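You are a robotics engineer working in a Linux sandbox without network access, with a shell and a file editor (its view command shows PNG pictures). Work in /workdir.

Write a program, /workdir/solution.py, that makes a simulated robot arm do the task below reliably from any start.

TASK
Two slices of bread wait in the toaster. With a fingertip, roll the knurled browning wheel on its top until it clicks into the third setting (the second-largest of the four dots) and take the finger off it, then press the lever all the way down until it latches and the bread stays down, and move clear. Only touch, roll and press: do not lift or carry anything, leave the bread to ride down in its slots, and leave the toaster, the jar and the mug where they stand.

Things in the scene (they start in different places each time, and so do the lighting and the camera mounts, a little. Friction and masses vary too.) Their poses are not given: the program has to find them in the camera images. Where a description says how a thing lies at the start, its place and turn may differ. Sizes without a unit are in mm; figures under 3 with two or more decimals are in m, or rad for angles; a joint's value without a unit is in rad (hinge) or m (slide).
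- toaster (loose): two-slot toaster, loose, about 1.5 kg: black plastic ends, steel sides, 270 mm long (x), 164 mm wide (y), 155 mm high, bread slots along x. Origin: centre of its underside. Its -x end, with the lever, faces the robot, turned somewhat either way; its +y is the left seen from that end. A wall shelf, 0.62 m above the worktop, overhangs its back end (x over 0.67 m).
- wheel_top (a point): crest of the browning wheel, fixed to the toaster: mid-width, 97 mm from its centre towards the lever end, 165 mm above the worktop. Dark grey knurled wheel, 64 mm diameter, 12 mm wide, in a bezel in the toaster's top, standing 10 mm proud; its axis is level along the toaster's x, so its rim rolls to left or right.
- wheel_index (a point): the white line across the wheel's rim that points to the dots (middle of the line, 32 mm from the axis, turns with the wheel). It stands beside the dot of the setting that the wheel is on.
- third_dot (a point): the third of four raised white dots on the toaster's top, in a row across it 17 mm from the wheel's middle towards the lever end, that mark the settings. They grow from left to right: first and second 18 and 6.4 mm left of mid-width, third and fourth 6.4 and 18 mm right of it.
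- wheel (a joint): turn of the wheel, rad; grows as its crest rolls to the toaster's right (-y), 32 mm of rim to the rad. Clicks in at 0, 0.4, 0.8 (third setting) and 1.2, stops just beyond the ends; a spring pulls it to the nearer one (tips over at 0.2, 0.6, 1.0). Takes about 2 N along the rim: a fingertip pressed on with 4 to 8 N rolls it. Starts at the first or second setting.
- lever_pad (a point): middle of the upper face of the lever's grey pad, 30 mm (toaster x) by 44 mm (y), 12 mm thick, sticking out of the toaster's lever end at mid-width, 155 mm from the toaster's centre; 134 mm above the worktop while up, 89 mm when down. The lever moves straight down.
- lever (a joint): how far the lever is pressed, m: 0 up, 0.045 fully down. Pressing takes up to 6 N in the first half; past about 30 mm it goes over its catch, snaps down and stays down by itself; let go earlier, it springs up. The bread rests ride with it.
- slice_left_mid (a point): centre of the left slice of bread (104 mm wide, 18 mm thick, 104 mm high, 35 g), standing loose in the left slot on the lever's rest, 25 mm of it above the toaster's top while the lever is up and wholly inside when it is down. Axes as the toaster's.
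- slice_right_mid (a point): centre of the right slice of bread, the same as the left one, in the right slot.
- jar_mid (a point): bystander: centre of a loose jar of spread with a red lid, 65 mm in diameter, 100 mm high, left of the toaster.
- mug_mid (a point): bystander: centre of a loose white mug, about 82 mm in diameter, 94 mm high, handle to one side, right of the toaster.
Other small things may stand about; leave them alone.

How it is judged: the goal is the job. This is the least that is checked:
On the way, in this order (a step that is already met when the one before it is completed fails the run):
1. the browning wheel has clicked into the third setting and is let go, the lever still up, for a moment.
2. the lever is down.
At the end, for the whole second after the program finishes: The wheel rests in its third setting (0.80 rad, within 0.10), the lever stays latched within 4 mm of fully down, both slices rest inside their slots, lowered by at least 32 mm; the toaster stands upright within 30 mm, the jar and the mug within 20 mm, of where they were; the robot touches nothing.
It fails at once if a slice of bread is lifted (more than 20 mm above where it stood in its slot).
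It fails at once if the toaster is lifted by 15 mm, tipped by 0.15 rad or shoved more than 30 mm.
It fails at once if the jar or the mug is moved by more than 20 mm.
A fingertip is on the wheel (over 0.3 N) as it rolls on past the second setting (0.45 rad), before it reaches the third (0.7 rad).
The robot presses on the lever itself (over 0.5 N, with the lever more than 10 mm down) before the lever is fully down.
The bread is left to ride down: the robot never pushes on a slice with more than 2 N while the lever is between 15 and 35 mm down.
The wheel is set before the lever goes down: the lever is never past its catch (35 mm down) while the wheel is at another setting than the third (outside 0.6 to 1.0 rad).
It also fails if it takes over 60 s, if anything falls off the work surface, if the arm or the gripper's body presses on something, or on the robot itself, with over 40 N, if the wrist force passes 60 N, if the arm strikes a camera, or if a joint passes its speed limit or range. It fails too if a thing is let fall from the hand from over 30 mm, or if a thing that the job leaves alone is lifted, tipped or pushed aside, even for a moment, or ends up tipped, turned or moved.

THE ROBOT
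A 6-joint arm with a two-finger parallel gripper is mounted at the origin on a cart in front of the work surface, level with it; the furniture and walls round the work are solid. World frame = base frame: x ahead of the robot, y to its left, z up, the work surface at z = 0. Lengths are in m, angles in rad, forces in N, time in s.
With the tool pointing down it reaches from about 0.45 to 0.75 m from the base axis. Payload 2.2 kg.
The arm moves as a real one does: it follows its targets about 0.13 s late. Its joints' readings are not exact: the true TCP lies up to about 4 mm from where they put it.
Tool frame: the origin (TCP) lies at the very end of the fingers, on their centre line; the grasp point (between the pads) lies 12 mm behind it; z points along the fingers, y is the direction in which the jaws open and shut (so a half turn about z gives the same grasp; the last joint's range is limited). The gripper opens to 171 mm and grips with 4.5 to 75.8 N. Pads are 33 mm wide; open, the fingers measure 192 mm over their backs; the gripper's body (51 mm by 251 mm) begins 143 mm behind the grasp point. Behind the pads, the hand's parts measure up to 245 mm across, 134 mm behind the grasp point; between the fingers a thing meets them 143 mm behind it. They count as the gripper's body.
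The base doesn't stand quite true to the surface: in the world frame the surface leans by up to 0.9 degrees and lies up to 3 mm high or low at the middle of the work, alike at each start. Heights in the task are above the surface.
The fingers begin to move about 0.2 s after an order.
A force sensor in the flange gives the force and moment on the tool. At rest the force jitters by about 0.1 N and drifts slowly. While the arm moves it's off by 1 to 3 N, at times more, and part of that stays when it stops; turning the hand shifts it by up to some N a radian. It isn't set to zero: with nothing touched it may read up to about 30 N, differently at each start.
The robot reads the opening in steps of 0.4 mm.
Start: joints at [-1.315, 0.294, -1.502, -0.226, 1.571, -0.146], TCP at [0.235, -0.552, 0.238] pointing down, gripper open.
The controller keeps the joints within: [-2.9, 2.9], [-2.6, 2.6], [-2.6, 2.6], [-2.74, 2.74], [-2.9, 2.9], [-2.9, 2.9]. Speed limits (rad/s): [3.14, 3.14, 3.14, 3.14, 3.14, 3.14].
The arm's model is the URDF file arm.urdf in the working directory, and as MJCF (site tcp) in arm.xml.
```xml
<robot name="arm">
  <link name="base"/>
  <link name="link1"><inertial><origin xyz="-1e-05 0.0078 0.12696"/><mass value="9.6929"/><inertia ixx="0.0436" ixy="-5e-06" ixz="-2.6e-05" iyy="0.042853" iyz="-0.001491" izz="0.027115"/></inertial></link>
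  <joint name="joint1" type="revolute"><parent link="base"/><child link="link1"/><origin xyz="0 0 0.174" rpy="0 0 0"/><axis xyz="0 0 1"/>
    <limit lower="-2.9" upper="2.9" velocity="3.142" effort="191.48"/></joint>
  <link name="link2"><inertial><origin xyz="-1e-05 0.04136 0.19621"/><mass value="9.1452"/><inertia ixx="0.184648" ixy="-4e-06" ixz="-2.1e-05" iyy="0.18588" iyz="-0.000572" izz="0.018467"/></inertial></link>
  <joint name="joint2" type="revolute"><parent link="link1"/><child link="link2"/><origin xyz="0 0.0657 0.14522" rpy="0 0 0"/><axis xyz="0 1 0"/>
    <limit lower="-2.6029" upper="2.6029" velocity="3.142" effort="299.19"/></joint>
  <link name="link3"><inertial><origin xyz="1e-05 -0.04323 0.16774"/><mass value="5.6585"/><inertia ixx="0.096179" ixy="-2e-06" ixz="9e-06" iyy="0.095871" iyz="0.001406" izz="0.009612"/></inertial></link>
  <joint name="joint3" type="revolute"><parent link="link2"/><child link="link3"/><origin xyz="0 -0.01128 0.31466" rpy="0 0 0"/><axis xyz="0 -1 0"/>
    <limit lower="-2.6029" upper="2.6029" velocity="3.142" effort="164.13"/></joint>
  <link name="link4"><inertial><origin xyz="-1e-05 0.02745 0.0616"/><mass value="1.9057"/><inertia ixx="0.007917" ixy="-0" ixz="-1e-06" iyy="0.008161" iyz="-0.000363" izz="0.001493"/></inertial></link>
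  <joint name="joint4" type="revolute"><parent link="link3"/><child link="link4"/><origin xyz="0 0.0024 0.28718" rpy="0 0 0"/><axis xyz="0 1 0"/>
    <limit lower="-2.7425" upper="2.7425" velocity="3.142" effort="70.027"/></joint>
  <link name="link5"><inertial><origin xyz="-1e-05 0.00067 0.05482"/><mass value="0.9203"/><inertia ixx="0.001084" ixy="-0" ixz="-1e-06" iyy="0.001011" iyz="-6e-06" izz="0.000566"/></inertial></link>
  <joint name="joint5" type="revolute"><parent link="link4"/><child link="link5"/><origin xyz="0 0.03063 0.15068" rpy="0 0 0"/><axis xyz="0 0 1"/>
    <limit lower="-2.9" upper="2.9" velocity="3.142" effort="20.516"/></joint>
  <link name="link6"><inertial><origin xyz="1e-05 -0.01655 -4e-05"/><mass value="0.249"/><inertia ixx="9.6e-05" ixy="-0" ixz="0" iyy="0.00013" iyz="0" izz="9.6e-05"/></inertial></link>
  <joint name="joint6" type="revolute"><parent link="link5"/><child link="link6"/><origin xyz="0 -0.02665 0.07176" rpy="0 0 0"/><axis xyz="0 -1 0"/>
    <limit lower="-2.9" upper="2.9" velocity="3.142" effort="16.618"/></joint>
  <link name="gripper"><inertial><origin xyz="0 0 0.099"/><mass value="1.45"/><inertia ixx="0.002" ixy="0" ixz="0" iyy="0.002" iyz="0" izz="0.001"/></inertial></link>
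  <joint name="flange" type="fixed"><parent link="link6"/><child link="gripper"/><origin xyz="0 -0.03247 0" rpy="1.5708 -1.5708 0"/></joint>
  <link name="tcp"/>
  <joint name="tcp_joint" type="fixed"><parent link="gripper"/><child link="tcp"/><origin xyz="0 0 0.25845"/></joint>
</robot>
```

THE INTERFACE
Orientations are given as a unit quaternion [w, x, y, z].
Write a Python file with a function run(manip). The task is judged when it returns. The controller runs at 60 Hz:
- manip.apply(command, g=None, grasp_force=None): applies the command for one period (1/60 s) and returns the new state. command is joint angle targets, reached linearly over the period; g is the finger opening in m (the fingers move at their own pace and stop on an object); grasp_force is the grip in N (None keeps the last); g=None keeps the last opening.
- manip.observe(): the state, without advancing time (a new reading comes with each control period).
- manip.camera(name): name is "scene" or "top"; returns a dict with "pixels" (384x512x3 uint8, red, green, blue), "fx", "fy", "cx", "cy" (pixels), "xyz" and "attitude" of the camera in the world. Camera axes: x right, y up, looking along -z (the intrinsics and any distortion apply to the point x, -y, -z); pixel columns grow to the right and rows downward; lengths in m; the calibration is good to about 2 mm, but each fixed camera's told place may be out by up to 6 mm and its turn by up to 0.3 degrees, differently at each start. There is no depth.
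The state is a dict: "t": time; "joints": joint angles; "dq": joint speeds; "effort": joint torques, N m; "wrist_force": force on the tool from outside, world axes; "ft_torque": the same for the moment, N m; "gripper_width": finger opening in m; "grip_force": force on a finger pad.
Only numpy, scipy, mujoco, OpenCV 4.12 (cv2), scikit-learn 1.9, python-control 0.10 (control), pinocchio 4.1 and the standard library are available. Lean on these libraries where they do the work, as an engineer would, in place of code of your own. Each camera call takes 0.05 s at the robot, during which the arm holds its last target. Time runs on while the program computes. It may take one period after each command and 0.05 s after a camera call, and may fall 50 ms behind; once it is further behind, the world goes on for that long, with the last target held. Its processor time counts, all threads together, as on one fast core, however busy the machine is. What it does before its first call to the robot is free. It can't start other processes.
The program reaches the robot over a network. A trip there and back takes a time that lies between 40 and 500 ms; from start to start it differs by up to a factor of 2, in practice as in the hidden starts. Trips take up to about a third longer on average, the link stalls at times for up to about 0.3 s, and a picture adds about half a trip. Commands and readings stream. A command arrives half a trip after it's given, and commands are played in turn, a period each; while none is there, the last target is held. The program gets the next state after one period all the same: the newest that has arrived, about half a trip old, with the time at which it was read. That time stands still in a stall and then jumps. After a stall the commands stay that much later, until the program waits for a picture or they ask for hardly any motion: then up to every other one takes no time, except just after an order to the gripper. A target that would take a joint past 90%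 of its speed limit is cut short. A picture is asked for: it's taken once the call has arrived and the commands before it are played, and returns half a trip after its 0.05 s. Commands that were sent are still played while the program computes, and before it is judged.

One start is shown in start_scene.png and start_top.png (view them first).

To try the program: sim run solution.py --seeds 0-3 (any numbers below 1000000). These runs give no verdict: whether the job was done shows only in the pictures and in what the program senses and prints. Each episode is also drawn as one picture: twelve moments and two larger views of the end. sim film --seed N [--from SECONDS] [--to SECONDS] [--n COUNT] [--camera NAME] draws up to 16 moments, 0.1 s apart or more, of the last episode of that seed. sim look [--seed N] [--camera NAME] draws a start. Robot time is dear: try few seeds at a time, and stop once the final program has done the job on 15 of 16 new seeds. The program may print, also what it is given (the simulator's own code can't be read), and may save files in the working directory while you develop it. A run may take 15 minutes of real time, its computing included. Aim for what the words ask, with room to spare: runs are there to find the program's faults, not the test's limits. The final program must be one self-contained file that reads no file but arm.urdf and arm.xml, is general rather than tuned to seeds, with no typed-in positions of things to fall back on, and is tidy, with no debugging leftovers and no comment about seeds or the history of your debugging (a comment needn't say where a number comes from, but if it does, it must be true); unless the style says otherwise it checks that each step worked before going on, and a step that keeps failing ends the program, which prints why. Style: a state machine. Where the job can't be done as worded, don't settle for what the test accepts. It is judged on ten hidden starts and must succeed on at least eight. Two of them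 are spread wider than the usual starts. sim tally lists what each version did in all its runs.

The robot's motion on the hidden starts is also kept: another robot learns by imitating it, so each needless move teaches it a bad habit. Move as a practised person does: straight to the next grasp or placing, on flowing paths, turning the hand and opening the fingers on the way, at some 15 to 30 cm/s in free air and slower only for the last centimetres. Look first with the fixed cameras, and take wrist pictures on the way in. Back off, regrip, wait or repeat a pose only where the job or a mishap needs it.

View /workdir/start_scene.png

View /workdir/start_top.png

```bash
cd /workdir; ls -la; cat arm.xml; sim --help; nproc
```

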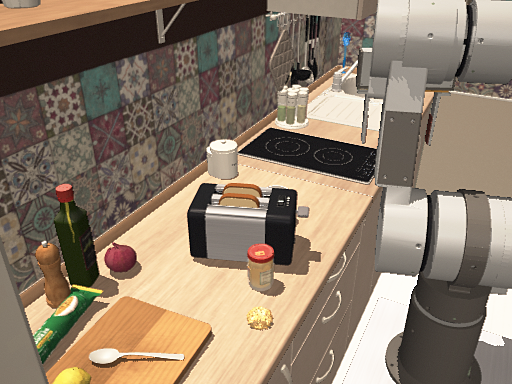

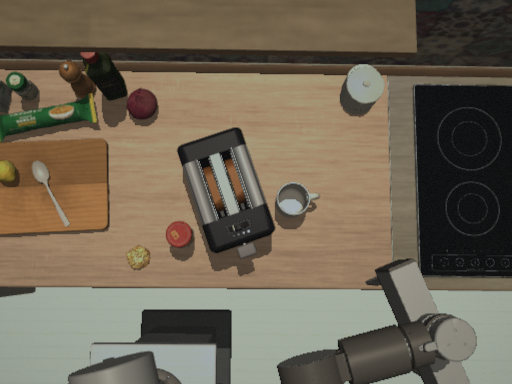

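```text
total 608
drwxr-xr-x  3 agent agent   4096 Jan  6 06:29 .
drwxr-xr-x 23 root  root    4096 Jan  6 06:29 ..
-rw-r--r--  1 agent agent   3069 Jan  1  1970 arm.urdf
-rw-r--r--  1 agent agent   2104 Jan  1  1970 arm.xml
drwxr-xr-x  2 agent agent   4096 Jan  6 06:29 pics
-rw-r--r--  1 agent agent 341432 Jan  1  1970 start_scene.png
-rw-r--r--  1 agent agent 254956 Jan  1  1970 start_top.png
<mujoco model="arm">
  <compiler angle="radian" eulerseq="XYZ"/>
  <worldbody>
    <body name="link1" pos="0 0 0.174" euler="0 0 0">
      <joint name="joint1" axis="0 0 1" range="-2.9 2.9" armature="3.21"/>
      <inertial pos="-1e-05 0.0078 0.12696" mass="9.6929" fullinertia="0.0436 0.042853 0.027115 -5e-06 -2.6e-05 -0.001491"/>
      <body name="link2" pos="0 0.0657 0.14522" euler="0 0 0">
        <joint name="joint2" axis="0 1 0" range="-2.6029 2.6029" armature="8.23"/>
        <inertial pos="-1e-05 0.04136 0.19621" mass="9.1452" fullinertia="0.184648 0.18588 0.018467 -4e-06 -2.1e-05 -0.000572"/>
        <body name="link3" pos="0 -0.01128 0.31466" euler="0 0 0">
          <joint name="joint3" axis="0 -1 0" range="-2.6029 2.6029" armature="2.84"/>
          <inertial pos="1e-05 -0.04323 0.16774" mass="5.6585" fullinertia="0.096179 0.095871 0.009612 -2e-06 9e-06 0.001406"/>
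          <body name="link4" pos="0 0.0024 0.28718" euler="0 0 0">
            <joint name="joint4" axis="0 1 0" range="-2.7425 2.7425" armature="0.636"/>
            <inertial pos="-1e-05 0.02745 0.0616" mass="1.9057" fullinertia="0.007917 0.008161 0.001493 -0 -1e-06 -0.000363"/>
            <body name="link5" pos="0 0.03063 0.15068" euler="0 0 0">
              <joint name="joint5" axis="0 0 1" range="-2.9 2.9" armature="0.142"/>
              <inertial pos="-1e-05 0.00067 0.05482" mass="0.9203" fullinertia="0.001084 0.001011 0.000566 -0 -1e-06 -6e-06"/>
              <body name="link6" pos="0 -0.02665 0.07176" euler="0 0 0">
                <joint name="joint6" axis="0 -1 0" range="-2.9 2.9" armature="0.0983"/>
                <inertial pos="1e-05 -0.01655 -4e-05" mass="0.249" fullinertia="9.6e-05 0.00013 9.6e-05 -0 0 0"/>
                <body name="gripper" pos="0 -0.03247 0" euler="1.5708 -1.5708 0">
                  <inertial pos="0 0 0.099" mass="1.45" diaginertia="0.002 0.002 0.001"/>
                  <site name="tcp" pos="0 0 0.25845"/>
                </body>
              </body>
            </body>
          </body>
        </body>
      </body>
    </body>
  </worldbody>
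</mujoco>usage: sim [-h] {run,look,film,tally} ...

positional arguments:
  {run,look,film,tally}

options:
  -h, --help            show this help message and exit
4
```

```bash
cd /workdir; for c in run look film tally; do sim $c --help; done; ls pics; sim tally; python -c "
import cv2
for n,b in (('top',(160,110,330,280)),('scene',(170,150,340,320))):
    im=cv2.imread(f'start_{n}.png'); print(im.shape)
    cv2.imwrite(f'/tmp/{n}.png',cv2.resize(im[b[1]:b[3],b[0]:b[2]],None,fx=6,fy=6,interpolation=cv2.INTER_CUBIC))
"
```

View /tmp/top.png

View /tmp/scene.png

```text
usage: sim run [-h] [--seeds SEEDS] [--film] program

positional arguments:
  program

options:
  -h, --help     show this help message and exit
  --seeds SEEDS
  --film
usage: sim look [-h] [--seed SEED] [--camera CAMERA]

options:
  -h, --help       show this help message and exit
  --seed SEED
  --camera CAMERA
usage: sim film [-h] [--seed SEED] [--from START] [--to STOP] [--n N]
                [--camera CAMERA]

options:
  -h, --help       show this help message and exit
  --seed SEED
  --from START
  --to STOP
  --n N
  --camera CAMERA
usage: sim tally [-h] [program]

positional arguments:
  program

options:
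  -h, --help  show this help message and exit
no runs yet
(384, 512, 3)
(384, 512, 3)
```

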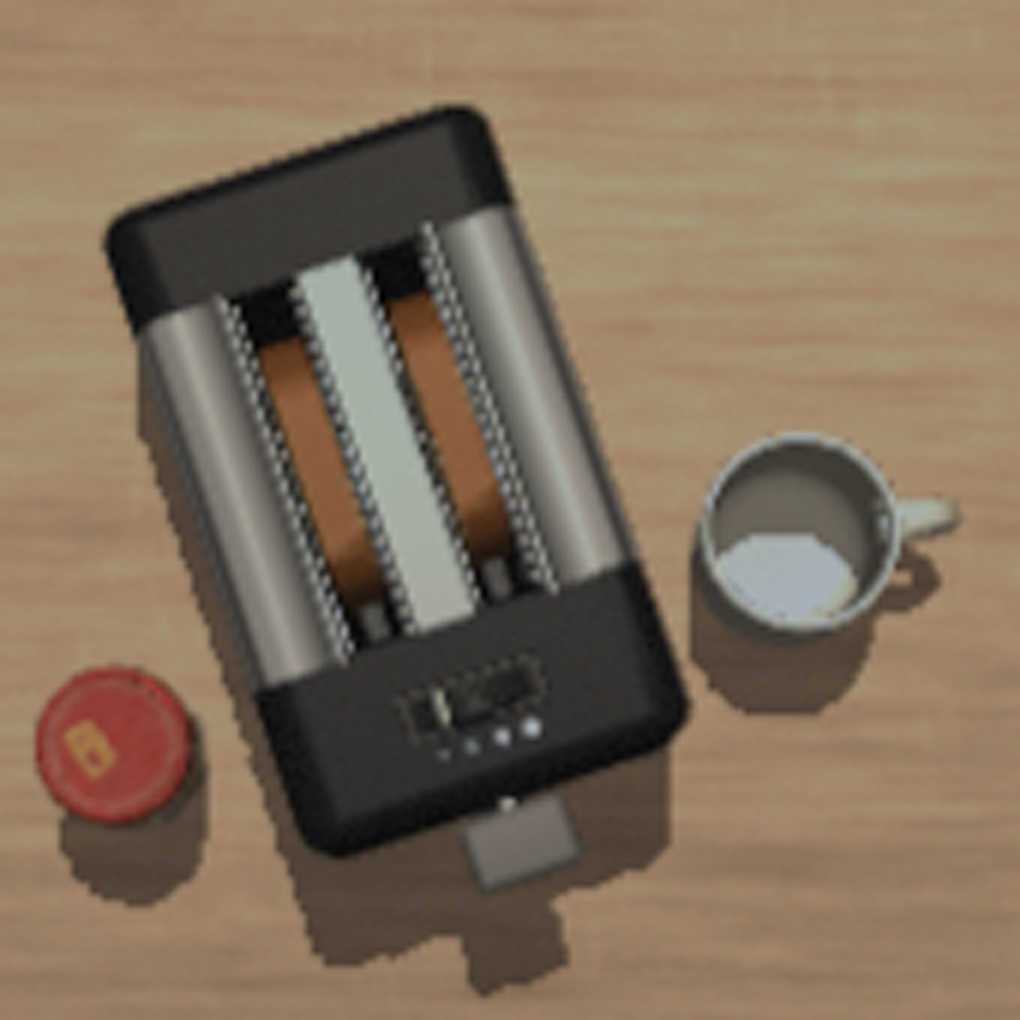

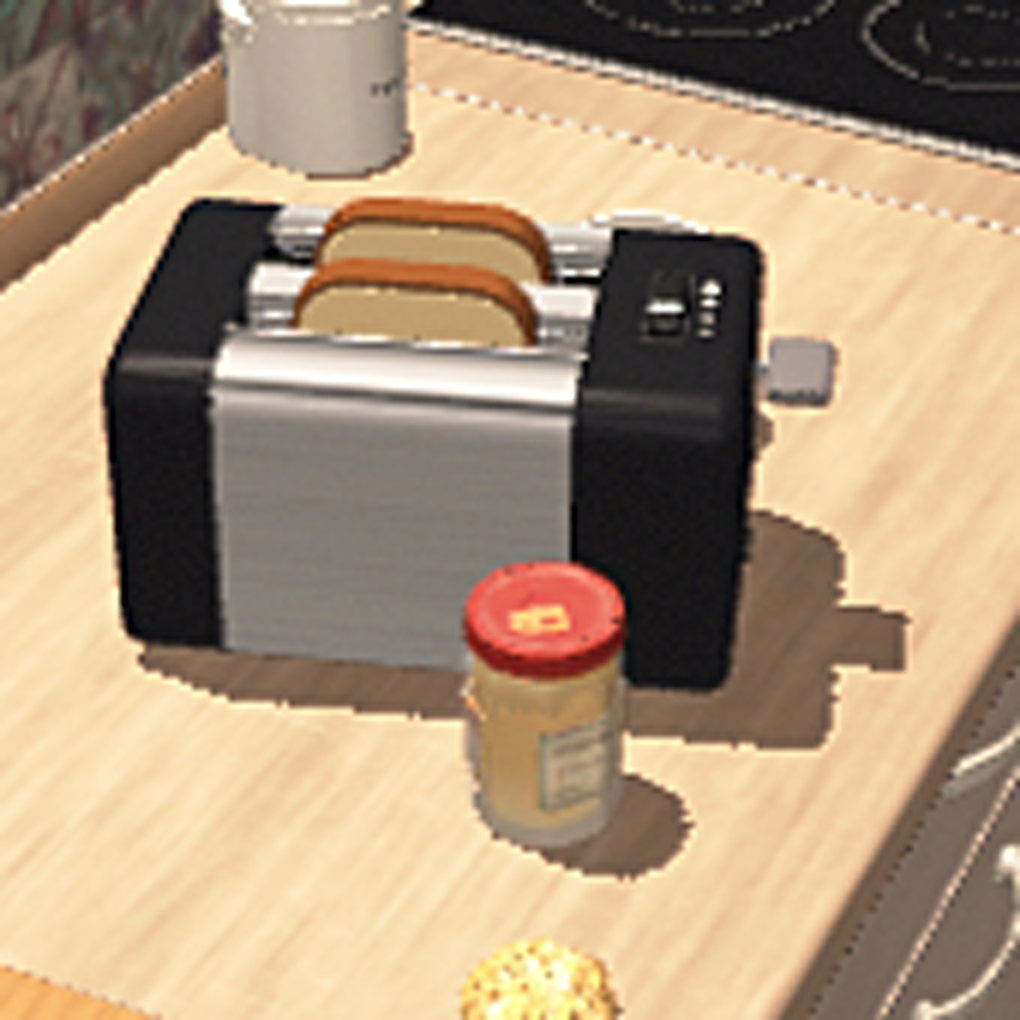

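```bash
cd /workdir; mkdir -p data; cat > grab.py <<'E'
import pickle,time,os,numpy as np
def run(manip):
    s=manip.observe(); print(s)
    d={n:manip.camera(n) for n in ('top','scene')}
    print(manip.observe()['t'])
    for n in d: print({k:v for k,v in d[n].items() if k!='pixels'})
    i=len(os.listdir('data'))
    pickle.dump(d,open(f'data/g{i}.pkl','wb'))
E
time sim run grab.py --seeds 0-1; time sim look --seed 2 --camera top; ls pics data
```

```text
seed 0: ran (1.56 s)
  peaks (forces smoothed over 0.04 s; joint_speed as a share of its limit): {'wrist_N': 0.11, 'joint_speed': 0.0}
  printed:
    {'t': 0.0, 'joints': array([-1.31542346,  0.29433682, -1.51244882, -0.22029144,  1.57082073,
           -0.14630874]), 'dq': array([-0.00157698, -0.00066834, -0.00179639, -0.00129324, -0.00326187,
            0.00019815]), 'effort': array([ 3.59639147e-01, -4.61082161e+01,  2.79258262e+01, -6.31920625e+00,
           -2.32066024e-02,  1.69124208e-02]), 'wrist_force': array([  4.60348951,   8.5362682 , -14.27836909]), 'ft_torque': array([ 0.26601712, -0.02315081,  0.07276478]), 'grip_force': 0.0, 'gripper_width': 0.171518}
    0.2333
    {'fx': 548.4686996019534, 'fy': 548.4686996019534, 'cx': 256.22652997490434, 'cy': 189.86306613273408, 'xyz': array([ 0.37762924, -0.22253688,  1.42216434]), 'attitude': array([ 0.7068675 ,  0.04081798, -0.04038619, -0.70501148])}
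    {'fx': 471.93354394359267, 'fy': 471.93354394359267, 'cx': 260.28609741442733, 'cy': 193.37005093763557, 'xyz': array([0.04007024, 0.71245511, 0.7774535 ]), 'attitude': array([-0.18330747, -0.10989395,  0.47208689,  0.85525181])}
seed 1: ran (1.69 s)
  peaks (forces smoothed over 0.04 s; joint_speed as a share of its limit): {'wrist_N': 0.11, 'joint_speed': 0.0}
  printed:
    {'t': 0.0, 'joints': array([-1.31541902,  0.29434089, -1.512455  , -0.22029586,  1.57082198,
           -0.146297  ]), 'dq': array([-0.0029683 ,  0.00031245, -0.00149964, -0.00053962,  0.00060974,
            0.00195368]), 'effort': array([ 3.68789566e-01, -4.61635486e+01,  2.79467107e+01, -6.31293978e+00,
            2.34218950e-02,  3.93284441e-02]), 'wrist_force': array([ 1.18509373, -8.36006766, -3.68786558]), 'ft_torque': array([0.02323539, 0.00526694, 0.007954  ]), 'grip_force': 0.0, 'gripper_width': 0.171518}
    0.3417
    {'fx': 548.4686996019534, 'fy': 548.4686996019534, 'cx': 256.22652997490434, 'cy': 189.86306613273408, 'xyz': array([ 0.37736853, -0.23321685,  1.41765733]), 'attitude': array([-0.69961111, -0.03073138,  0.03311365,  0.71309422])}
    {'fx': 471.93354394359267, 'fy': 471.93354394359267, 'cx': 260.28609741442733, 'cy': 193.37005093763557, 'xyz': array([0.05626291, 0.73083374, 0.78003309]), 'attitude': array([-0.20514263, -0.11196219,  0.46941841,  0.85148537])}
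2 run
picture: /workdir/pics/look_1.png
data:
g0.pkl
g1.pkl

pics:
look_1.png

real	0m5.618s
user	0m0.028s
sys	0m0.000s

real	0m2.193s
user	0m0.012s
sys	0m0.016s
```

```bash
cd /workdir; for s in $(seq 3 17); do sim look --seed $s --camera top; done | tail -3; python -c "
import cv2,glob,numpy as np
ims=[cv2.imread(f'pics/look_{i}.png') for i in range(1,17)]; print(ims[0].shape)
ims=[cv2.resize(i,(512,384)) for i in ims]
cv2.imwrite('/tmp/m.png',np.vstack([np.hstack(ims[r*4:r*4+4]) for r in range(4)]))"; ls pics
```

View /tmp/m.png

```text
picture: /workdir/pics/look_14.png
picture: /workdir/pics/look_15.png
picture: /workdir/pics/look_16.png
(384, 512, 3)
look_1.png
look_10.png
look_11.png
look_12.png
look_13.png
look_14.png
look_15.png
look_16.png
look_2.png
look_3.png
look_4.png
look_5.png
look_6.png
look_7.png
look_8.png
look_9.png
```

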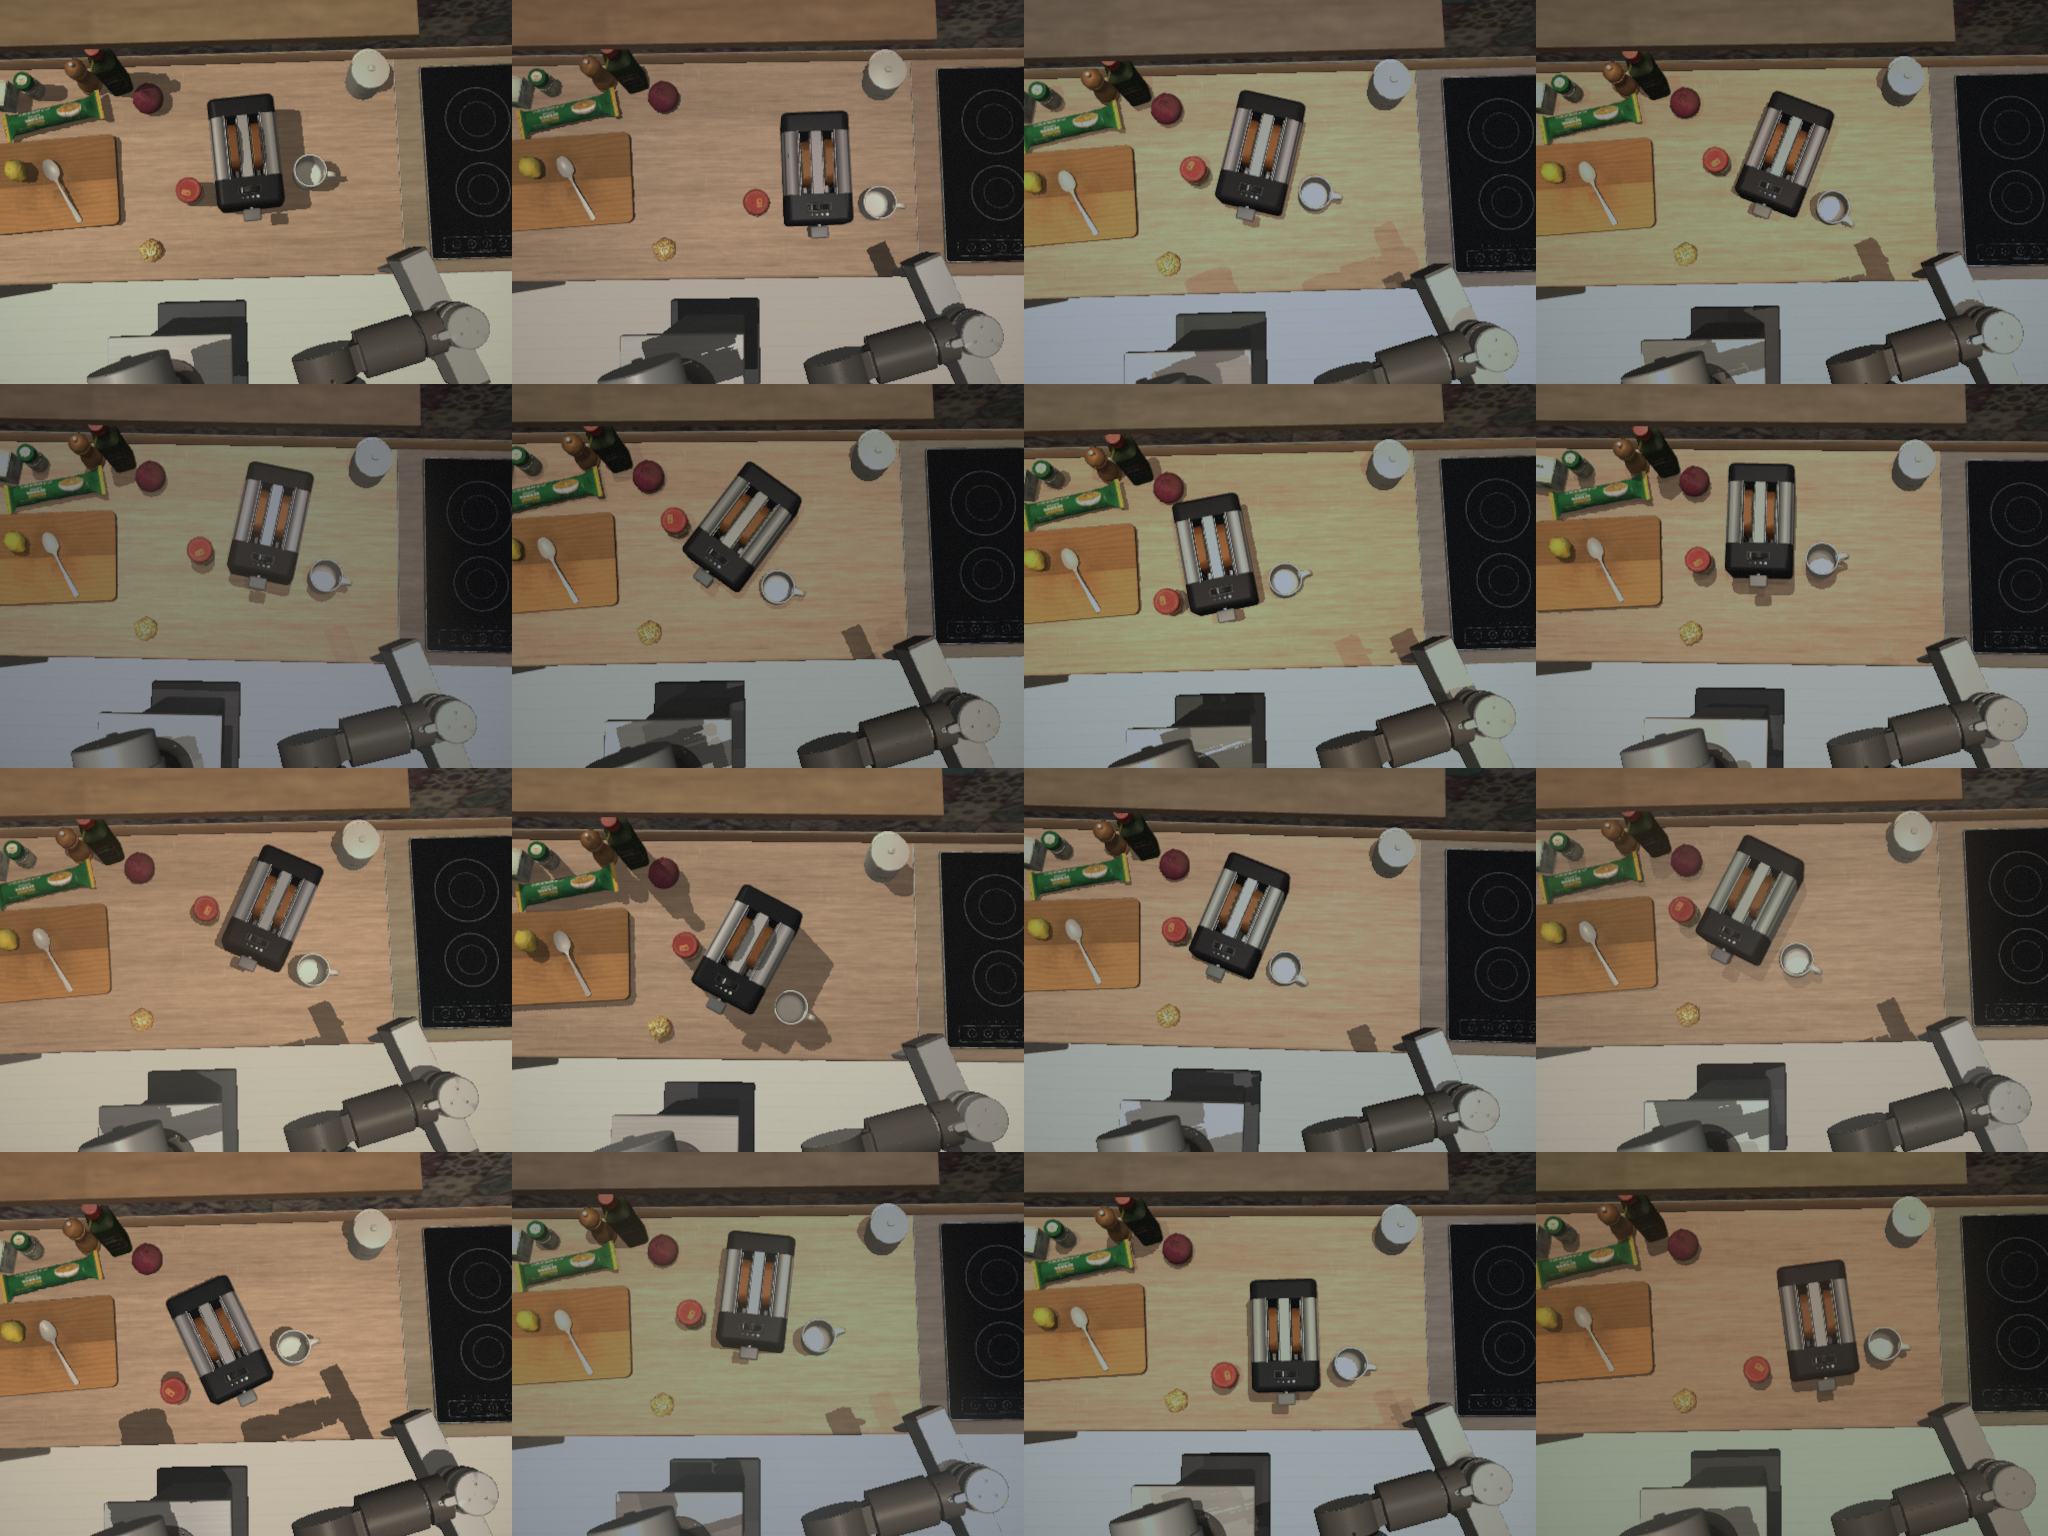

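```bash
cd /workdir; cat > /tmp/r.py <<'E'
import pickle,cv2,numpy as np
from scipy.spatial.transform import Rotation as Ro
def proj(c,P):
    R=Ro.from_quat(np.roll(c['attitude'],-1)).as_matrix()
    p=(P-c['xyz'])@R
    return np.stack([c['cx']+c['fx']*p[...,0]/-p[...,2],c['cy']-c['fy']*p[...,1]/-p[...,2]],-1)
out=[]
for i in (0,1):
    d=pickle.load(open(f'data/g{i}.pkl','rb'))
    row=[]
    for n in ('top','scene'):
        c=d[n]
        X,Y=np.meshgrid(np.arange(.82,.36,-.0006),np.arange(0.05,-.45,-.0006),indexing='ij')
        uv=proj(c,np.stack([X,Y,X*0+.155],-1)).astype(np.float32)
        row.append(cv2.remap(c['pixels'],uv[...,0],uv[...,1],cv2.INTER_CUBIC)[...,::-1])
    out.append(np.hstack(row))
cv2.imwrite('/tmp/m.png',np.vstack(out))
E
python /tmp/r.py
```

View /tmp/m.png

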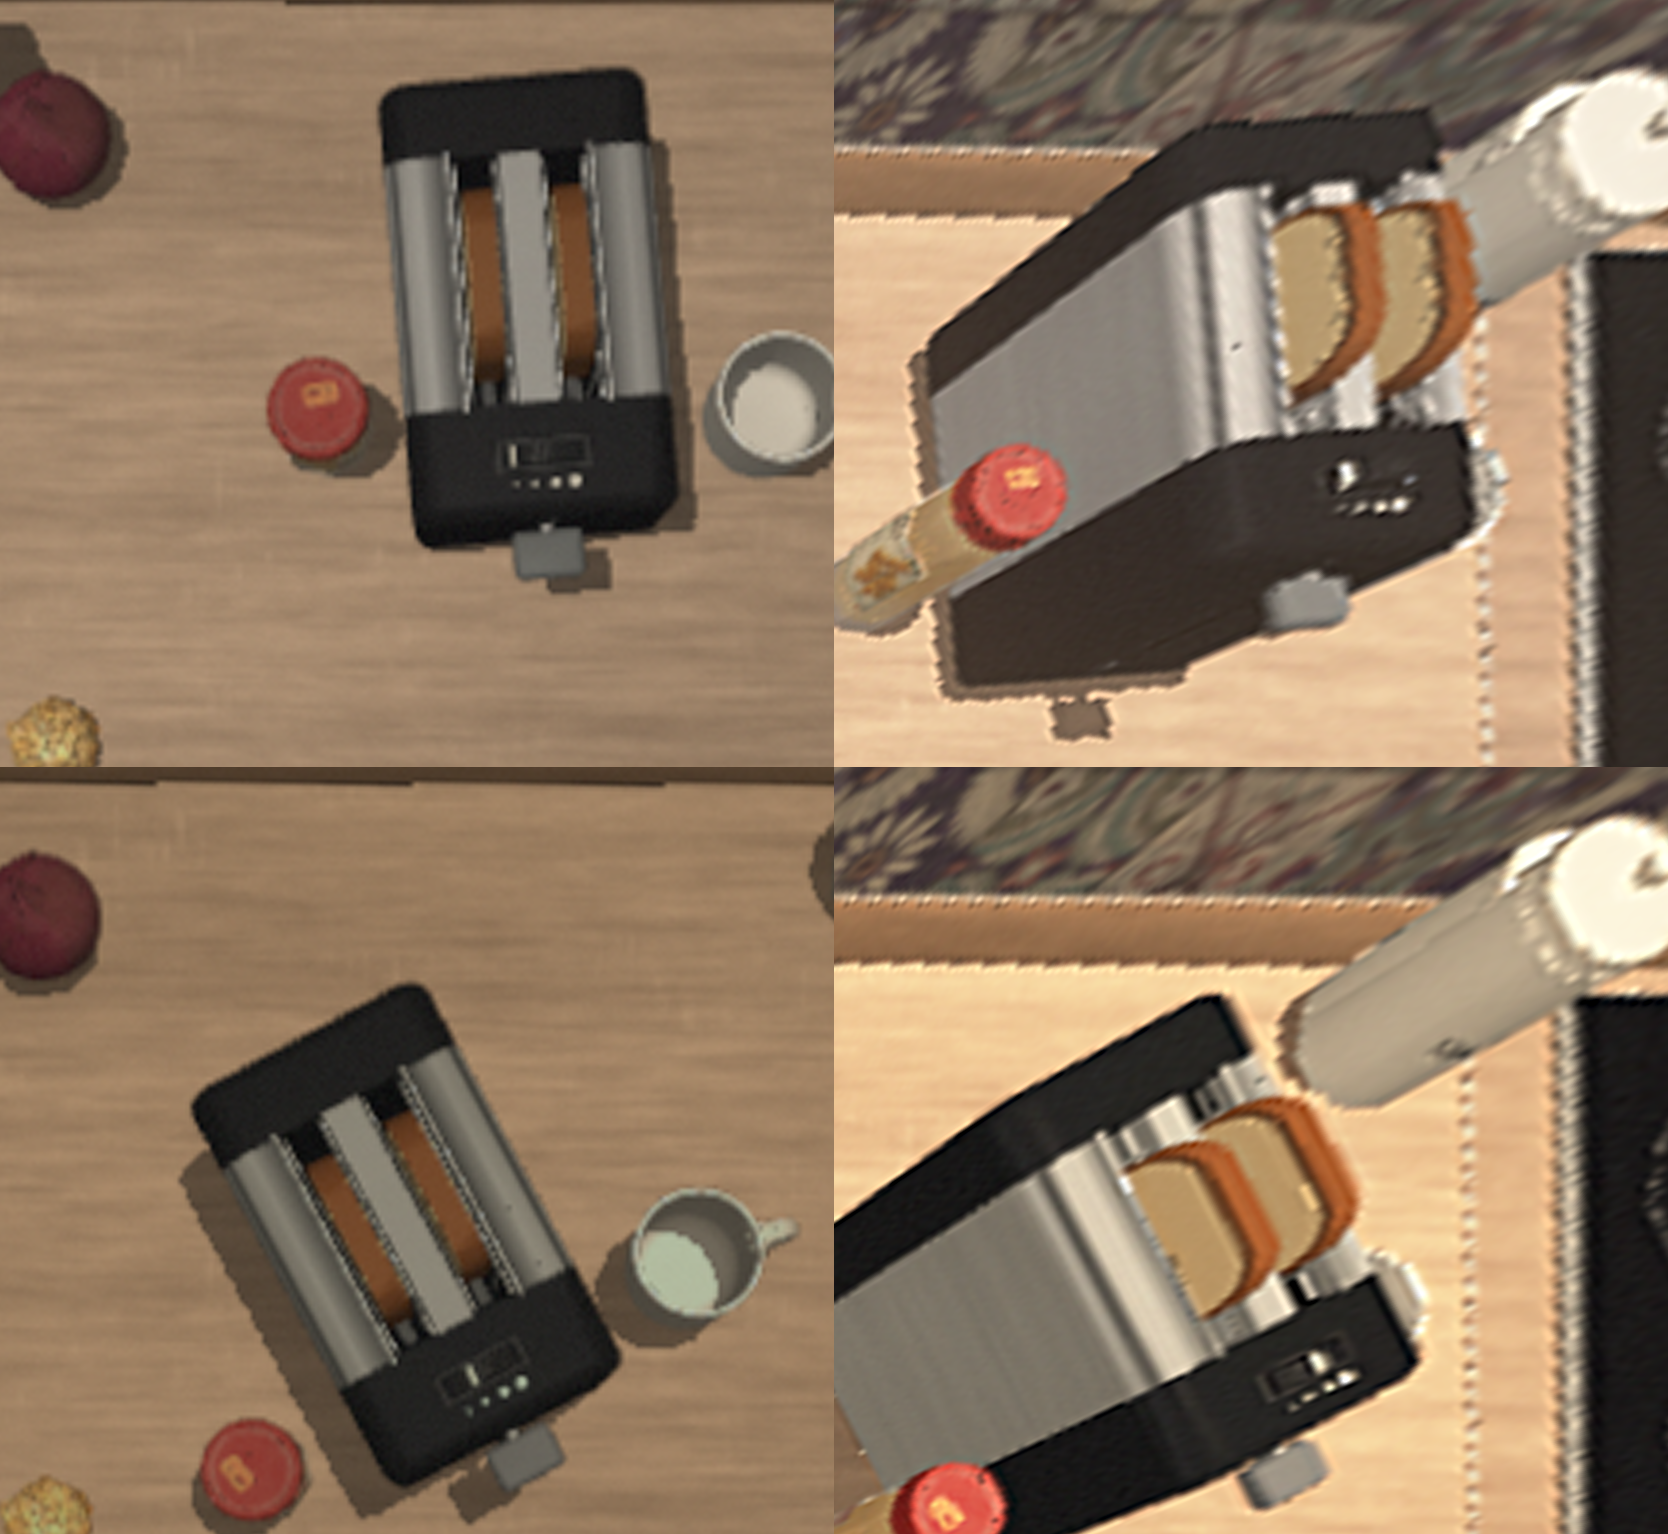

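```bash
cd /workdir; cat > vis.py <<'E'
import cv2, numpy as np
from scipy.optimize import least_squares, minimize
from scipy.ndimage import map_coordinates
from scipy.spatial.transform import Rotation
cv2.setNumThreads(1)
TOP_Z=.155
class View:
    def __init__(s,c):
        s.rgb=c['pixels']; s.grey=cv2.cvtColor(s.rgb,cv2.COLOR_RGB2GRAY).astype(np.float32)
        s.f=np.array([c['fx'],-c['fy']]); s.c=np.array([c['cx'],c['cy']]); s.pos=np.array(c['xyz'])
        s.R=Rotation.from_quat(np.roll(c['attitude'],-1)).as_matrix()
    def project(s,P):
        p=(P-s.pos)@s.R
        return s.c+s.f*p[...,:2]/-p[...,2:]
    def sample(s,P,im=None):
        uv=s.project(P).astype(np.float32)
        return cv2.remap(s.grey if im is None else im,uv[...,0],uv[...,1],cv2.INTER_CUBIC,borderMode=cv2.BORDER_REPLICATE)
def place(pose,P):
    c,s=np.cos(pose[2]),np.sin(pose[2])
    return P@np.array([[c,s,0],[-s,c,0],[0,0,1]])+[pose[0],pose[1],0]
def grid(xs,ys,z):
    X,Y=np.meshgrid(xs,ys,indexing='ij'); return np.stack([X,Y,np.full_like(X,z)],-1)
def pattern(x,y):
    x,y=abs(x),abs(y)
    ends=(x>.075)&(x<.130)&(y<.075)
    steel=(x<.075)&((y<.013)|((y>.043)&(y<.075)))
    slot=(x>.055)&(x<.075)&(y>.013)&(y<.040)
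    around=(x<.155)&(y<.100)&((x>.14)|((y>.087)&(x>.075)))
    w=np.zeros(x.shape,np.float32); dark=ends|slot; light=steel|around
    w[light]=1/light.sum(); w[dark]=-1/dark.sum()
    return w
def coarse(v):
    step=.005
    xs,ys=np.arange(.2,1.0,step),np.arange(-.75,.35,step)
    im=np.log(np.clip(v.sample(grid(xs,ys,TOP_Z),cv2.GaussianBlur(v.grey,(0,0),.8)),20,110))
    k=np.arange(-37,38)*step; G=grid(k,k,0); best=(-1,)
    for yaw in np.radians(np.arange(-72,73,4)):
        L=place((0,0,-yaw),G)
        r=cv2.filter2D(im,-1,pattern(L[...,0],L[...,1]))
        i,j=np.unravel_index(r.argmax(),r.shape)
        if r[i,j]>best[0]: best=(r[i,j],xs[i],ys[j],yaw)
    return best
if __name__=='__main__':
    import pickle,time
    ds=[pickle.load(open(f'data/g{i}.pkl','rb'))['top'] for i in (0,1)]
    ds+=[dict(ds[0],pixels=cv2.imread(f'pics/look_{i}.png')[...,::-1].copy()) for i in range(1,17)]
    out=[]
    for c in ds:
        v=View(c); t=time.time(); b=coarse(v); print(np.round(b,3),time.time()-t)
        out.append(v.sample(place(b[1:],grid(np.arange(.16,-.19,-.001),np.arange(.11,-.11,-.001),TOP_Z)),v.rgb)[...,::-1])
    cv2.imwrite('/tmp/m.png',np.vstack([np.hstack(out[r*6:r*6+6]) for r in range(3)]))
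E
python vis.py
```

View /tmp/m.png

```text
[ 0.944  0.64  -0.27   0.07 ] 0.07616376876831055
[ 1.029  0.545 -0.19   0.489] 0.07000231742858887
[ 0.904  0.615 -0.195  0.14 ] 0.07004857063293457
[ 0.747  0.58  -0.335  0.07 ] 0.07030105590820312
[ 0.899  0.62  -0.175 -0.209] 0.06786322593688965
[ 0.885  0.615 -0.205 -0.349] 0.06921100616455078
[ 0.669  0.65  -0.255 -0.209] 0.06882548332214355
[ 0.877  0.645 -0.16  -0.628] 0.06780457496643066
[ 0.81   0.575 -0.065  0.209] 0.06998562812805176
[ 0.844  0.66  -0.145  0.   ] 0.0696408748626709
[ 0.815  0.65  -0.26  -0.419] 0.0665276050567627
[ 1.025  0.555 -0.175 -0.489] 0.0677340030670166
[ 0.905  0.63  -0.125 -0.349] 0.06769847869873047
[ 0.643  0.67  -0.125 -0.419] 0.06990957260131836
[ 0.898  0.535 -0.135  0.419] 0.06754684448242188
[ 0.546  0.65  -0.19  -0.14 ] 0.06917476654052734
[ 0.94   0.545 -0.23   0.   ] 0.06755304336547852
[ 0.705  0.58  -0.28   0.14 ] 0.06773114204406738
```

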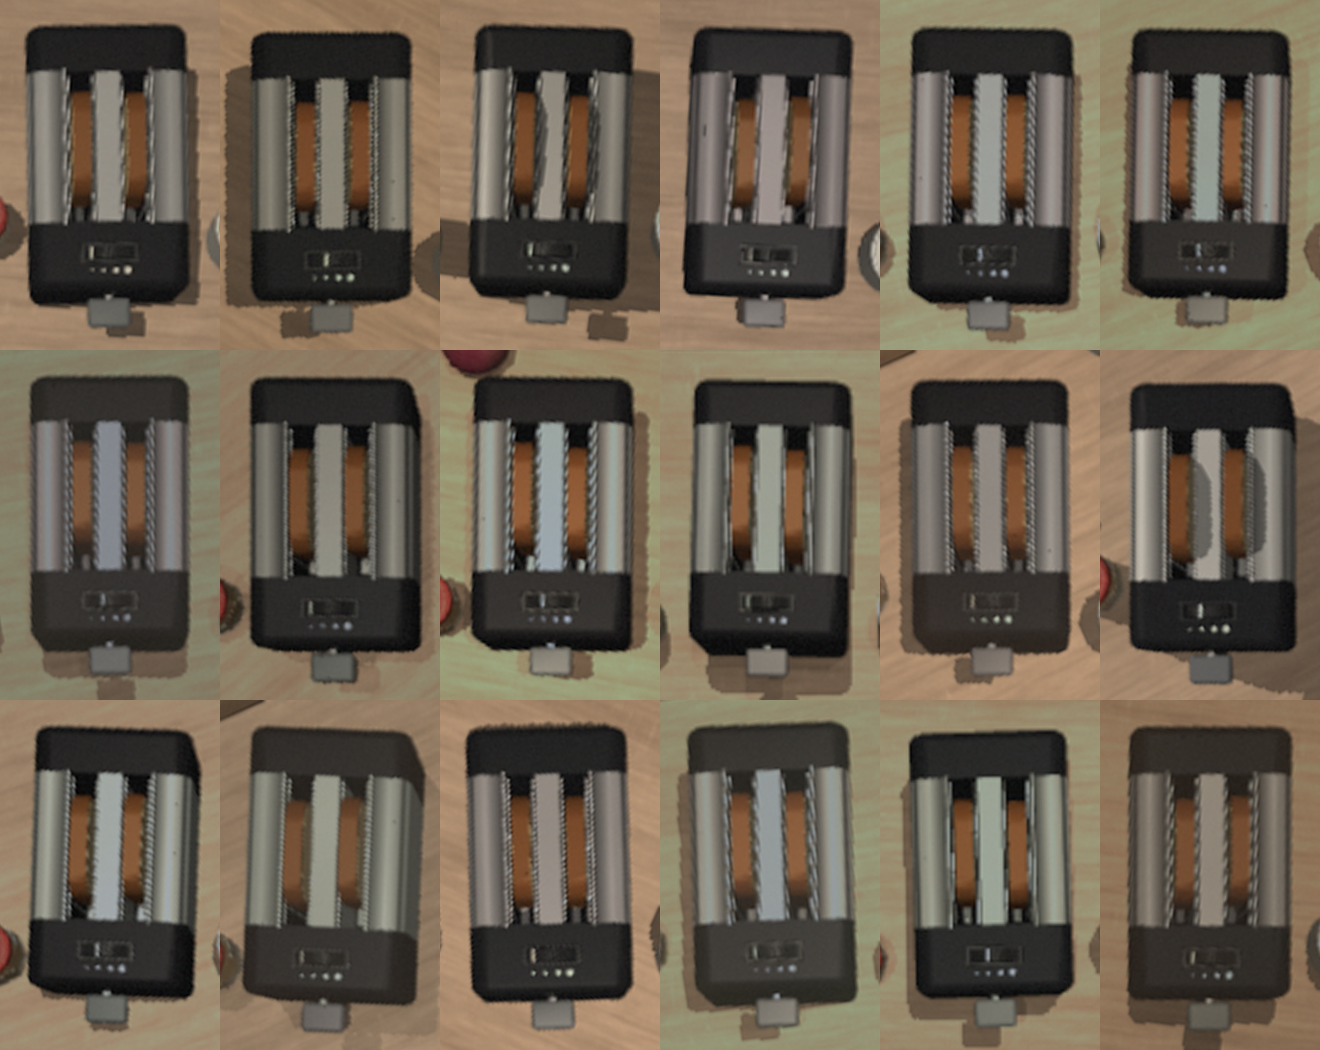

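```bash
cd /workdir; sed -i '/^if __name__/,$d' vis.py; cat >> vis.py <<'E'
def val(v,P):
    uv=v.project(P); return map_coordinates(v.grey,[uv[...,1],uv[...,0]],order=1,mode='nearest')
def edges():
    pts=[]
    for s in (-1,1):
        for y in np.r_[np.linspace(-.010,.010,8),np.linspace(.046,.060,6),-np.linspace(.046,.060,6)]:
            pts.append([[s*.0735,y,TOP_Z],[s*.0765,y,TOP_Z]])
        for x in np.r_[np.linspace(.058,.072,6),-np.linspace(.058,.072,6)]:
            pts.append([[x,s*.0115,TOP_Z],[x,s*.0145,TOP_Z]])
    return np.array(pts)
E=edges()
DOTS=np.array([[-.114,y,TOP_Z+.0005] for y in (.018,.0064,-.0064,-.018)])
def fine(v,pose):
    def cost(p):
        g=val(v,place(pose+p*[.003,.003,.03],E)); return -(g[:,0]-g[:,1]).mean()
    r=minimize(cost,np.zeros(3),method='Nelder-Mead',options=dict(initial_simplex=np.vstack([np.zeros(3),np.eye(3)]),xatol=.02,fatol=.05))
    return pose+r.x*[.003,.003,.03],-r.fun
def dots(v,pose,reach):
    step=.0005; m=int(reach/step)
    xs=-.114+np.arange(-12-m,13+m)*step; ys=np.arange(-54-m,55+m)*step
    patch=v.sample(place(pose,grid(xs,ys,TOP_Z+.0005)))
    T=grid(xs[m:-m],ys[m:-m],TOP_Z+.0005); uv=v.project(place(pose,T))
    t=sum(a*np.exp(-((uv-v.project(place(pose,d)))**2).sum(-1)/(2*s*s)) for d,a,s in zip(DOTS,(.4,.65,.9,1),(.6,.7,.85,1.)))
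    r=cv2.matchTemplate(patch,t.astype(np.float32),cv2.TM_CCOEFF_NORMED)
    i,j=np.unravel_index(r.argmax(),r.shape)
    d=np.array([(i-m)*step,(j-m)*step,0])
    return np.r_[place(pose,d)[:2],pose[2]],r.max(),d
def index(v,pose):
    a=np.arange(-.1,1.31,.02); xs=np.linspace(-.101,-.093,5)
    P=np.stack(np.broadcast_arrays(xs[None],-.032*np.sin(a-.6)[:,None],(.133+.032*np.cos(a-.6))[:,None]),-1)
    g=val(v,place(pose,P)).mean(1)
    return a[g.argmax()],g.max()-np.median(g),g
if __name__=='__main__':
    import pickle,time
    np.set_printoptions(suppress=True,precision=4,linewidth=150)
    D=[pickle.load(open(f'data/g{i}.pkl','rb')) for i in (0,1)]
    ds=[d['top'] for d in D]
    ds+=[dict(ds[0],pixels=cv2.imread(f'pics/look_{i}.png')[...,::-1].copy()) for i in range(1,17)]
    out=[]
    for k,c in enumerate(ds):
        v=View(c); b=coarse(v); t=time.time(); p,q=fine(v,np.array(b[1:])); p2,sc,d=dots(v,p,.006)
        print(p,round(q),round(sc,2),d*1e3,np.round(index(v,p2)[:2],2),round(time.time()-t,3))
        if k<2:
            s=View(D[k]['scene']); p3,sc,d=dots(s,p2,.025); print('  scene',sc,d*1e3,index(s,p3)[:2],fine(s,p3),p3)
        out.append(v.sample(place(p2,grid(np.arange(-.05,-.18,-.0004),np.arange(.06,-.06,-.0004),TOP_Z)),v.rgb)[...,::-1])
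    cv2.imwrite('/tmp/m.png',np.vstack([np.hstack(out[r*6:r*6+6]) for r in range(3)]))
E
python vis.py
```

View /tmp/m.png

```text
[ 0.6545 -0.2687  0.0879] 48 0.18 [-6.   2.5  0. ] [ 0.02 75.98] 0.009
  scene 0.89505666 [-18.5   8.    0. ] (np.float64(1.3877787807814457e-17), np.float32(165.88928)) (array([ 0.6374, -0.2562,  0.0879]), np.float64(64.9328842163086)) [ 0.6292 -0.2604  0.0879]
[ 0.5528 -0.1906  0.4882] 43 0.3 [-6.  2.  0.] [ 0.4  81.53] 0.005
  scene 0.8781617 [1.5 4.5 0. ] (np.float64(0.3600000000000001), np.float32(194.17038)) (array([ 0.5468, -0.1853,  0.4813]), np.float64(17.614906311035156)) [ 0.5457 -0.187   0.4882]
[ 0.6296 -0.1921  0.112 ] 51 0.73 [-6. -1.  0.] [ 0.06 81.58] 0.006
[ 0.591  -0.3332  0.0249] 39 0.45 [-6.  -3.5  0. ] [-0.02 42.88] 0.006
[ 0.6197 -0.1727 -0.208 ] 13 0.98 [2.  1.5 0. ] [ 0.42 84.68] 0.004
[ 0.6282 -0.2049 -0.3661] 43 0.95 [-6. -1.  0.] [ 0.44 74.91] 0.006
[ 0.6538 -0.2535 -0.1981] 10 0.98 [3. 0. 0.] [ 0.42 59.63] 0.005
[ 0.6543 -0.1643 -0.6246] 37 0.05 [-6.  -0.5  0. ] [ 0.   46.92] 0.005
[ 0.5753 -0.0649  0.2134] 12 0.96 [5.  1.5 0. ] [ 0.44 84.22] 0.004
[ 0.6718 -0.1454  0.0098] 45 0.79 [-6.  6.  0.] [ 0.04 63.87] 0.005
[ 0.662  -0.2628 -0.4146] 40 0.87 [-6. -2.  0.] [ 0.04 50.81] 0.005
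[ 0.562  -0.1743 -0.486 ] 58 0.2 [-6. -1.  0.] [ 0.4  93.44] 0.004
[ 0.6431 -0.1291 -0.3506] 46 0.81 [-6.   5.5  0. ] [ 0.44 79.72] 0.005
[ 0.6815 -0.1227 -0.4612] 45 0.07 [-2. -6.  0.] [0.58 3.67] 0.005
[ 0.5366 -0.1329  0.4012] 13 0.95 [-0.5 -5.   0. ] [-0.04 92.37] 0.005
[ 0.6654 -0.1908 -0.1136] 42 0.23 [-6. -2.  0.] [ 0.   43.65] 0.005
[ 0.5541 -0.2291  0.0159] 56 0.83 [-6. -3.  0.] [  0.42 101.49] 0.006
[ 0.5908 -0.2815  0.1404] 33 0.06 [-2. -6.  0.] [0.32 4.24] 0.005
```

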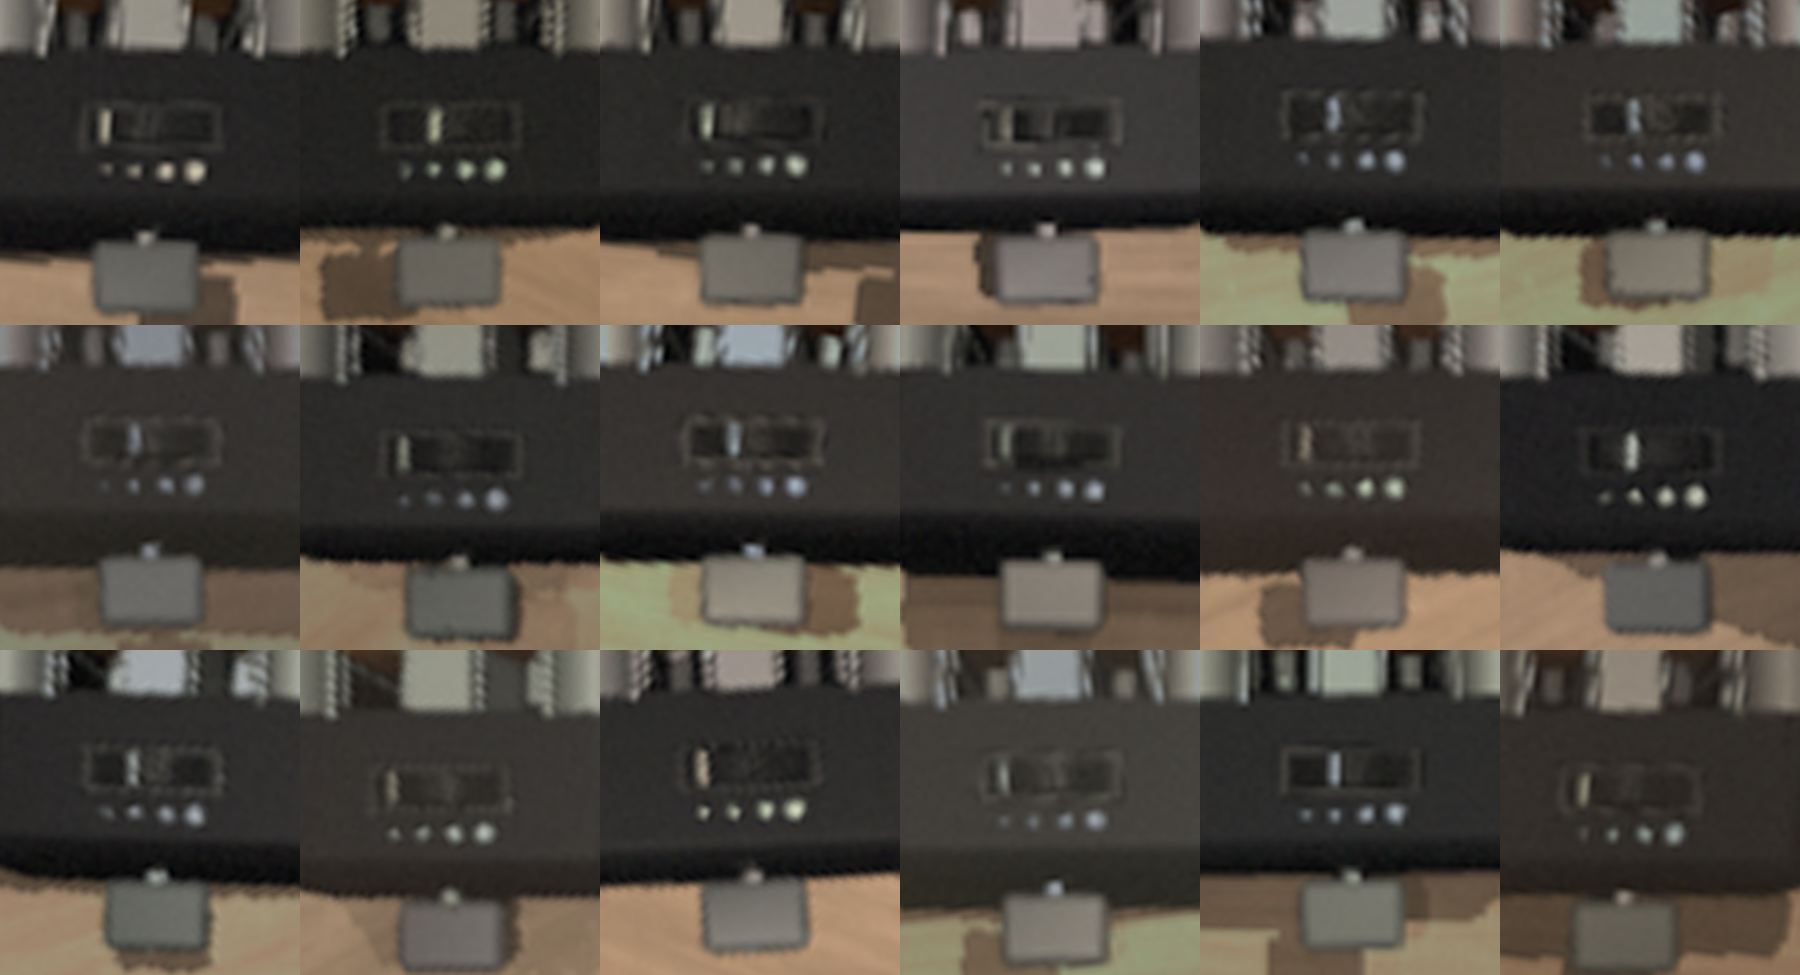

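```bash
cd /workdir; python - <<'E'
s=open('vis.py').read()
s=s.replace("""    x,y=abs(x),abs(y)
    ends=(x>.075)&(x<.130)&(y<.075)
    steel=(x<.075)&((y<.013)|((y>.043)&(y<.075)))
    slot=(x>.055)&(x<.075)&(y>.013)&(y<.040)
    around=(x<.155)&(y<.100)&((x>.14)|((y>.087)&(x>.075)))""","""    u,x,y=abs(x-.01),abs(x),abs(y)
    ends=(u>.075)&(x<.130)&(y<.075)
    steel=(u<.075)&((y<.013)|((y>.043)&(y<.075)))
    slot=(u>.055)&(u<.075)&(y>.013)&(y<.040)
    around=(x<.155)&(y<.100)&((x>.14)|((y>.087)&(u>.075)))""")
s=s.replace("return np.array(pts)","return np.array(pts)+[.01,0,0]")
open('vis.py','w').write(s)
E
python vis.py
```

```text
[ 0.6446 -0.2696  0.0875] 48 0.97 [-0.5  2.5  0. ] [  0.02 100.79] 0.006
  scene 0.8952941 [-14.   8.   0.] (np.float64(1.3877787807814457e-17), np.float32(165.91708)) (array([ 0.6274, -0.2571,  0.087 ]), np.float64(64.92853546142578)) [ 0.6292 -0.2604  0.0875]
[ 0.5439 -0.1953  0.4889] 43 0.97 [0.5 2.  0. ] [  0.4  105.44] 0.004
  scene 0.87842435 [5.  4.5 0. ] (np.float64(0.3600000000000001), np.float32(193.38895)) (array([ 0.544 , -0.1867,  0.4814]), np.float64(87.73969268798828)) [ 0.5457 -0.1869  0.4889]
[ 0.6197 -0.1932  0.1122] 51 0.97 [ 2.  -1.5  0. ] [ 0.04 92.36] 0.004
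[ 0.5812 -0.3366  0.0578] 35 0.97 [0.5 3.5 0. ] [ 0.06 54.4 ] 0.004
[ 0.622  -0.1728 -0.2199] 48 0.97 [-0.5  0.   0. ] [ 0.42 84.68] 0.004
[ 0.6189 -0.2013 -0.3664] 43 0.96 [ 3.5 -1.5  0. ] [ 0.42 75.46] 0.004
[ 0.6552 -0.2534 -0.2073] 38 0.97 [ 2.  -1.5  0. ] [ 0.42 60.08] 0.005
[ 0.6422 -0.1629 -0.6283] 27 0.96 [-1.  5.  0.] [ 0.02 64.44] 0.004
[ 0.5786 -0.0635  0.2022] 51 0.96 [ 1.5 -0.5  0. ] [ 0.42 84.43] 0.006
[ 0.6617 -0.1423 -0.0273] 48 0.97 [ 2.5 -1.5  0. ] [ 0.   69.33] 0.004
[ 0.6528 -0.2588 -0.4156] 40 0.97 [ 3. -2.  0.] [ 0.02 51.4 ] 0.004
[ 0.5532 -0.1697 -0.4858] 58 0.97 [-0.5 -1.   0. ] [  0.4  109.76] 0.004
[ 0.6349 -0.1227 -0.3844] 52 0.97 [ 2.5 -1.5  0. ] [ 0.42 83.62] 0.004
[ 0.6706 -0.121  -0.4169] 34 0.91 [-1.  6.  0.] [ 0.  42.2] 0.004
[ 0.5346 -0.1306  0.4418] 44 0.97 [ 0. -3.  0.] [ 0.   92.18] 0.004
[ 0.6555 -0.1897 -0.1078] 42 0.96 [-0.5 -1.   0. ] [ 0.02 61.87] 0.005
[ 0.544  -0.2321  0.0513] 54 0.98 [2.5 4.  0. ] [ 0.44 99.69] 0.004
[ 0.581  -0.2829  0.1407] 33 0.98 [-1.5  2.5  0. ] [ 0.   70.09] 0.005
```

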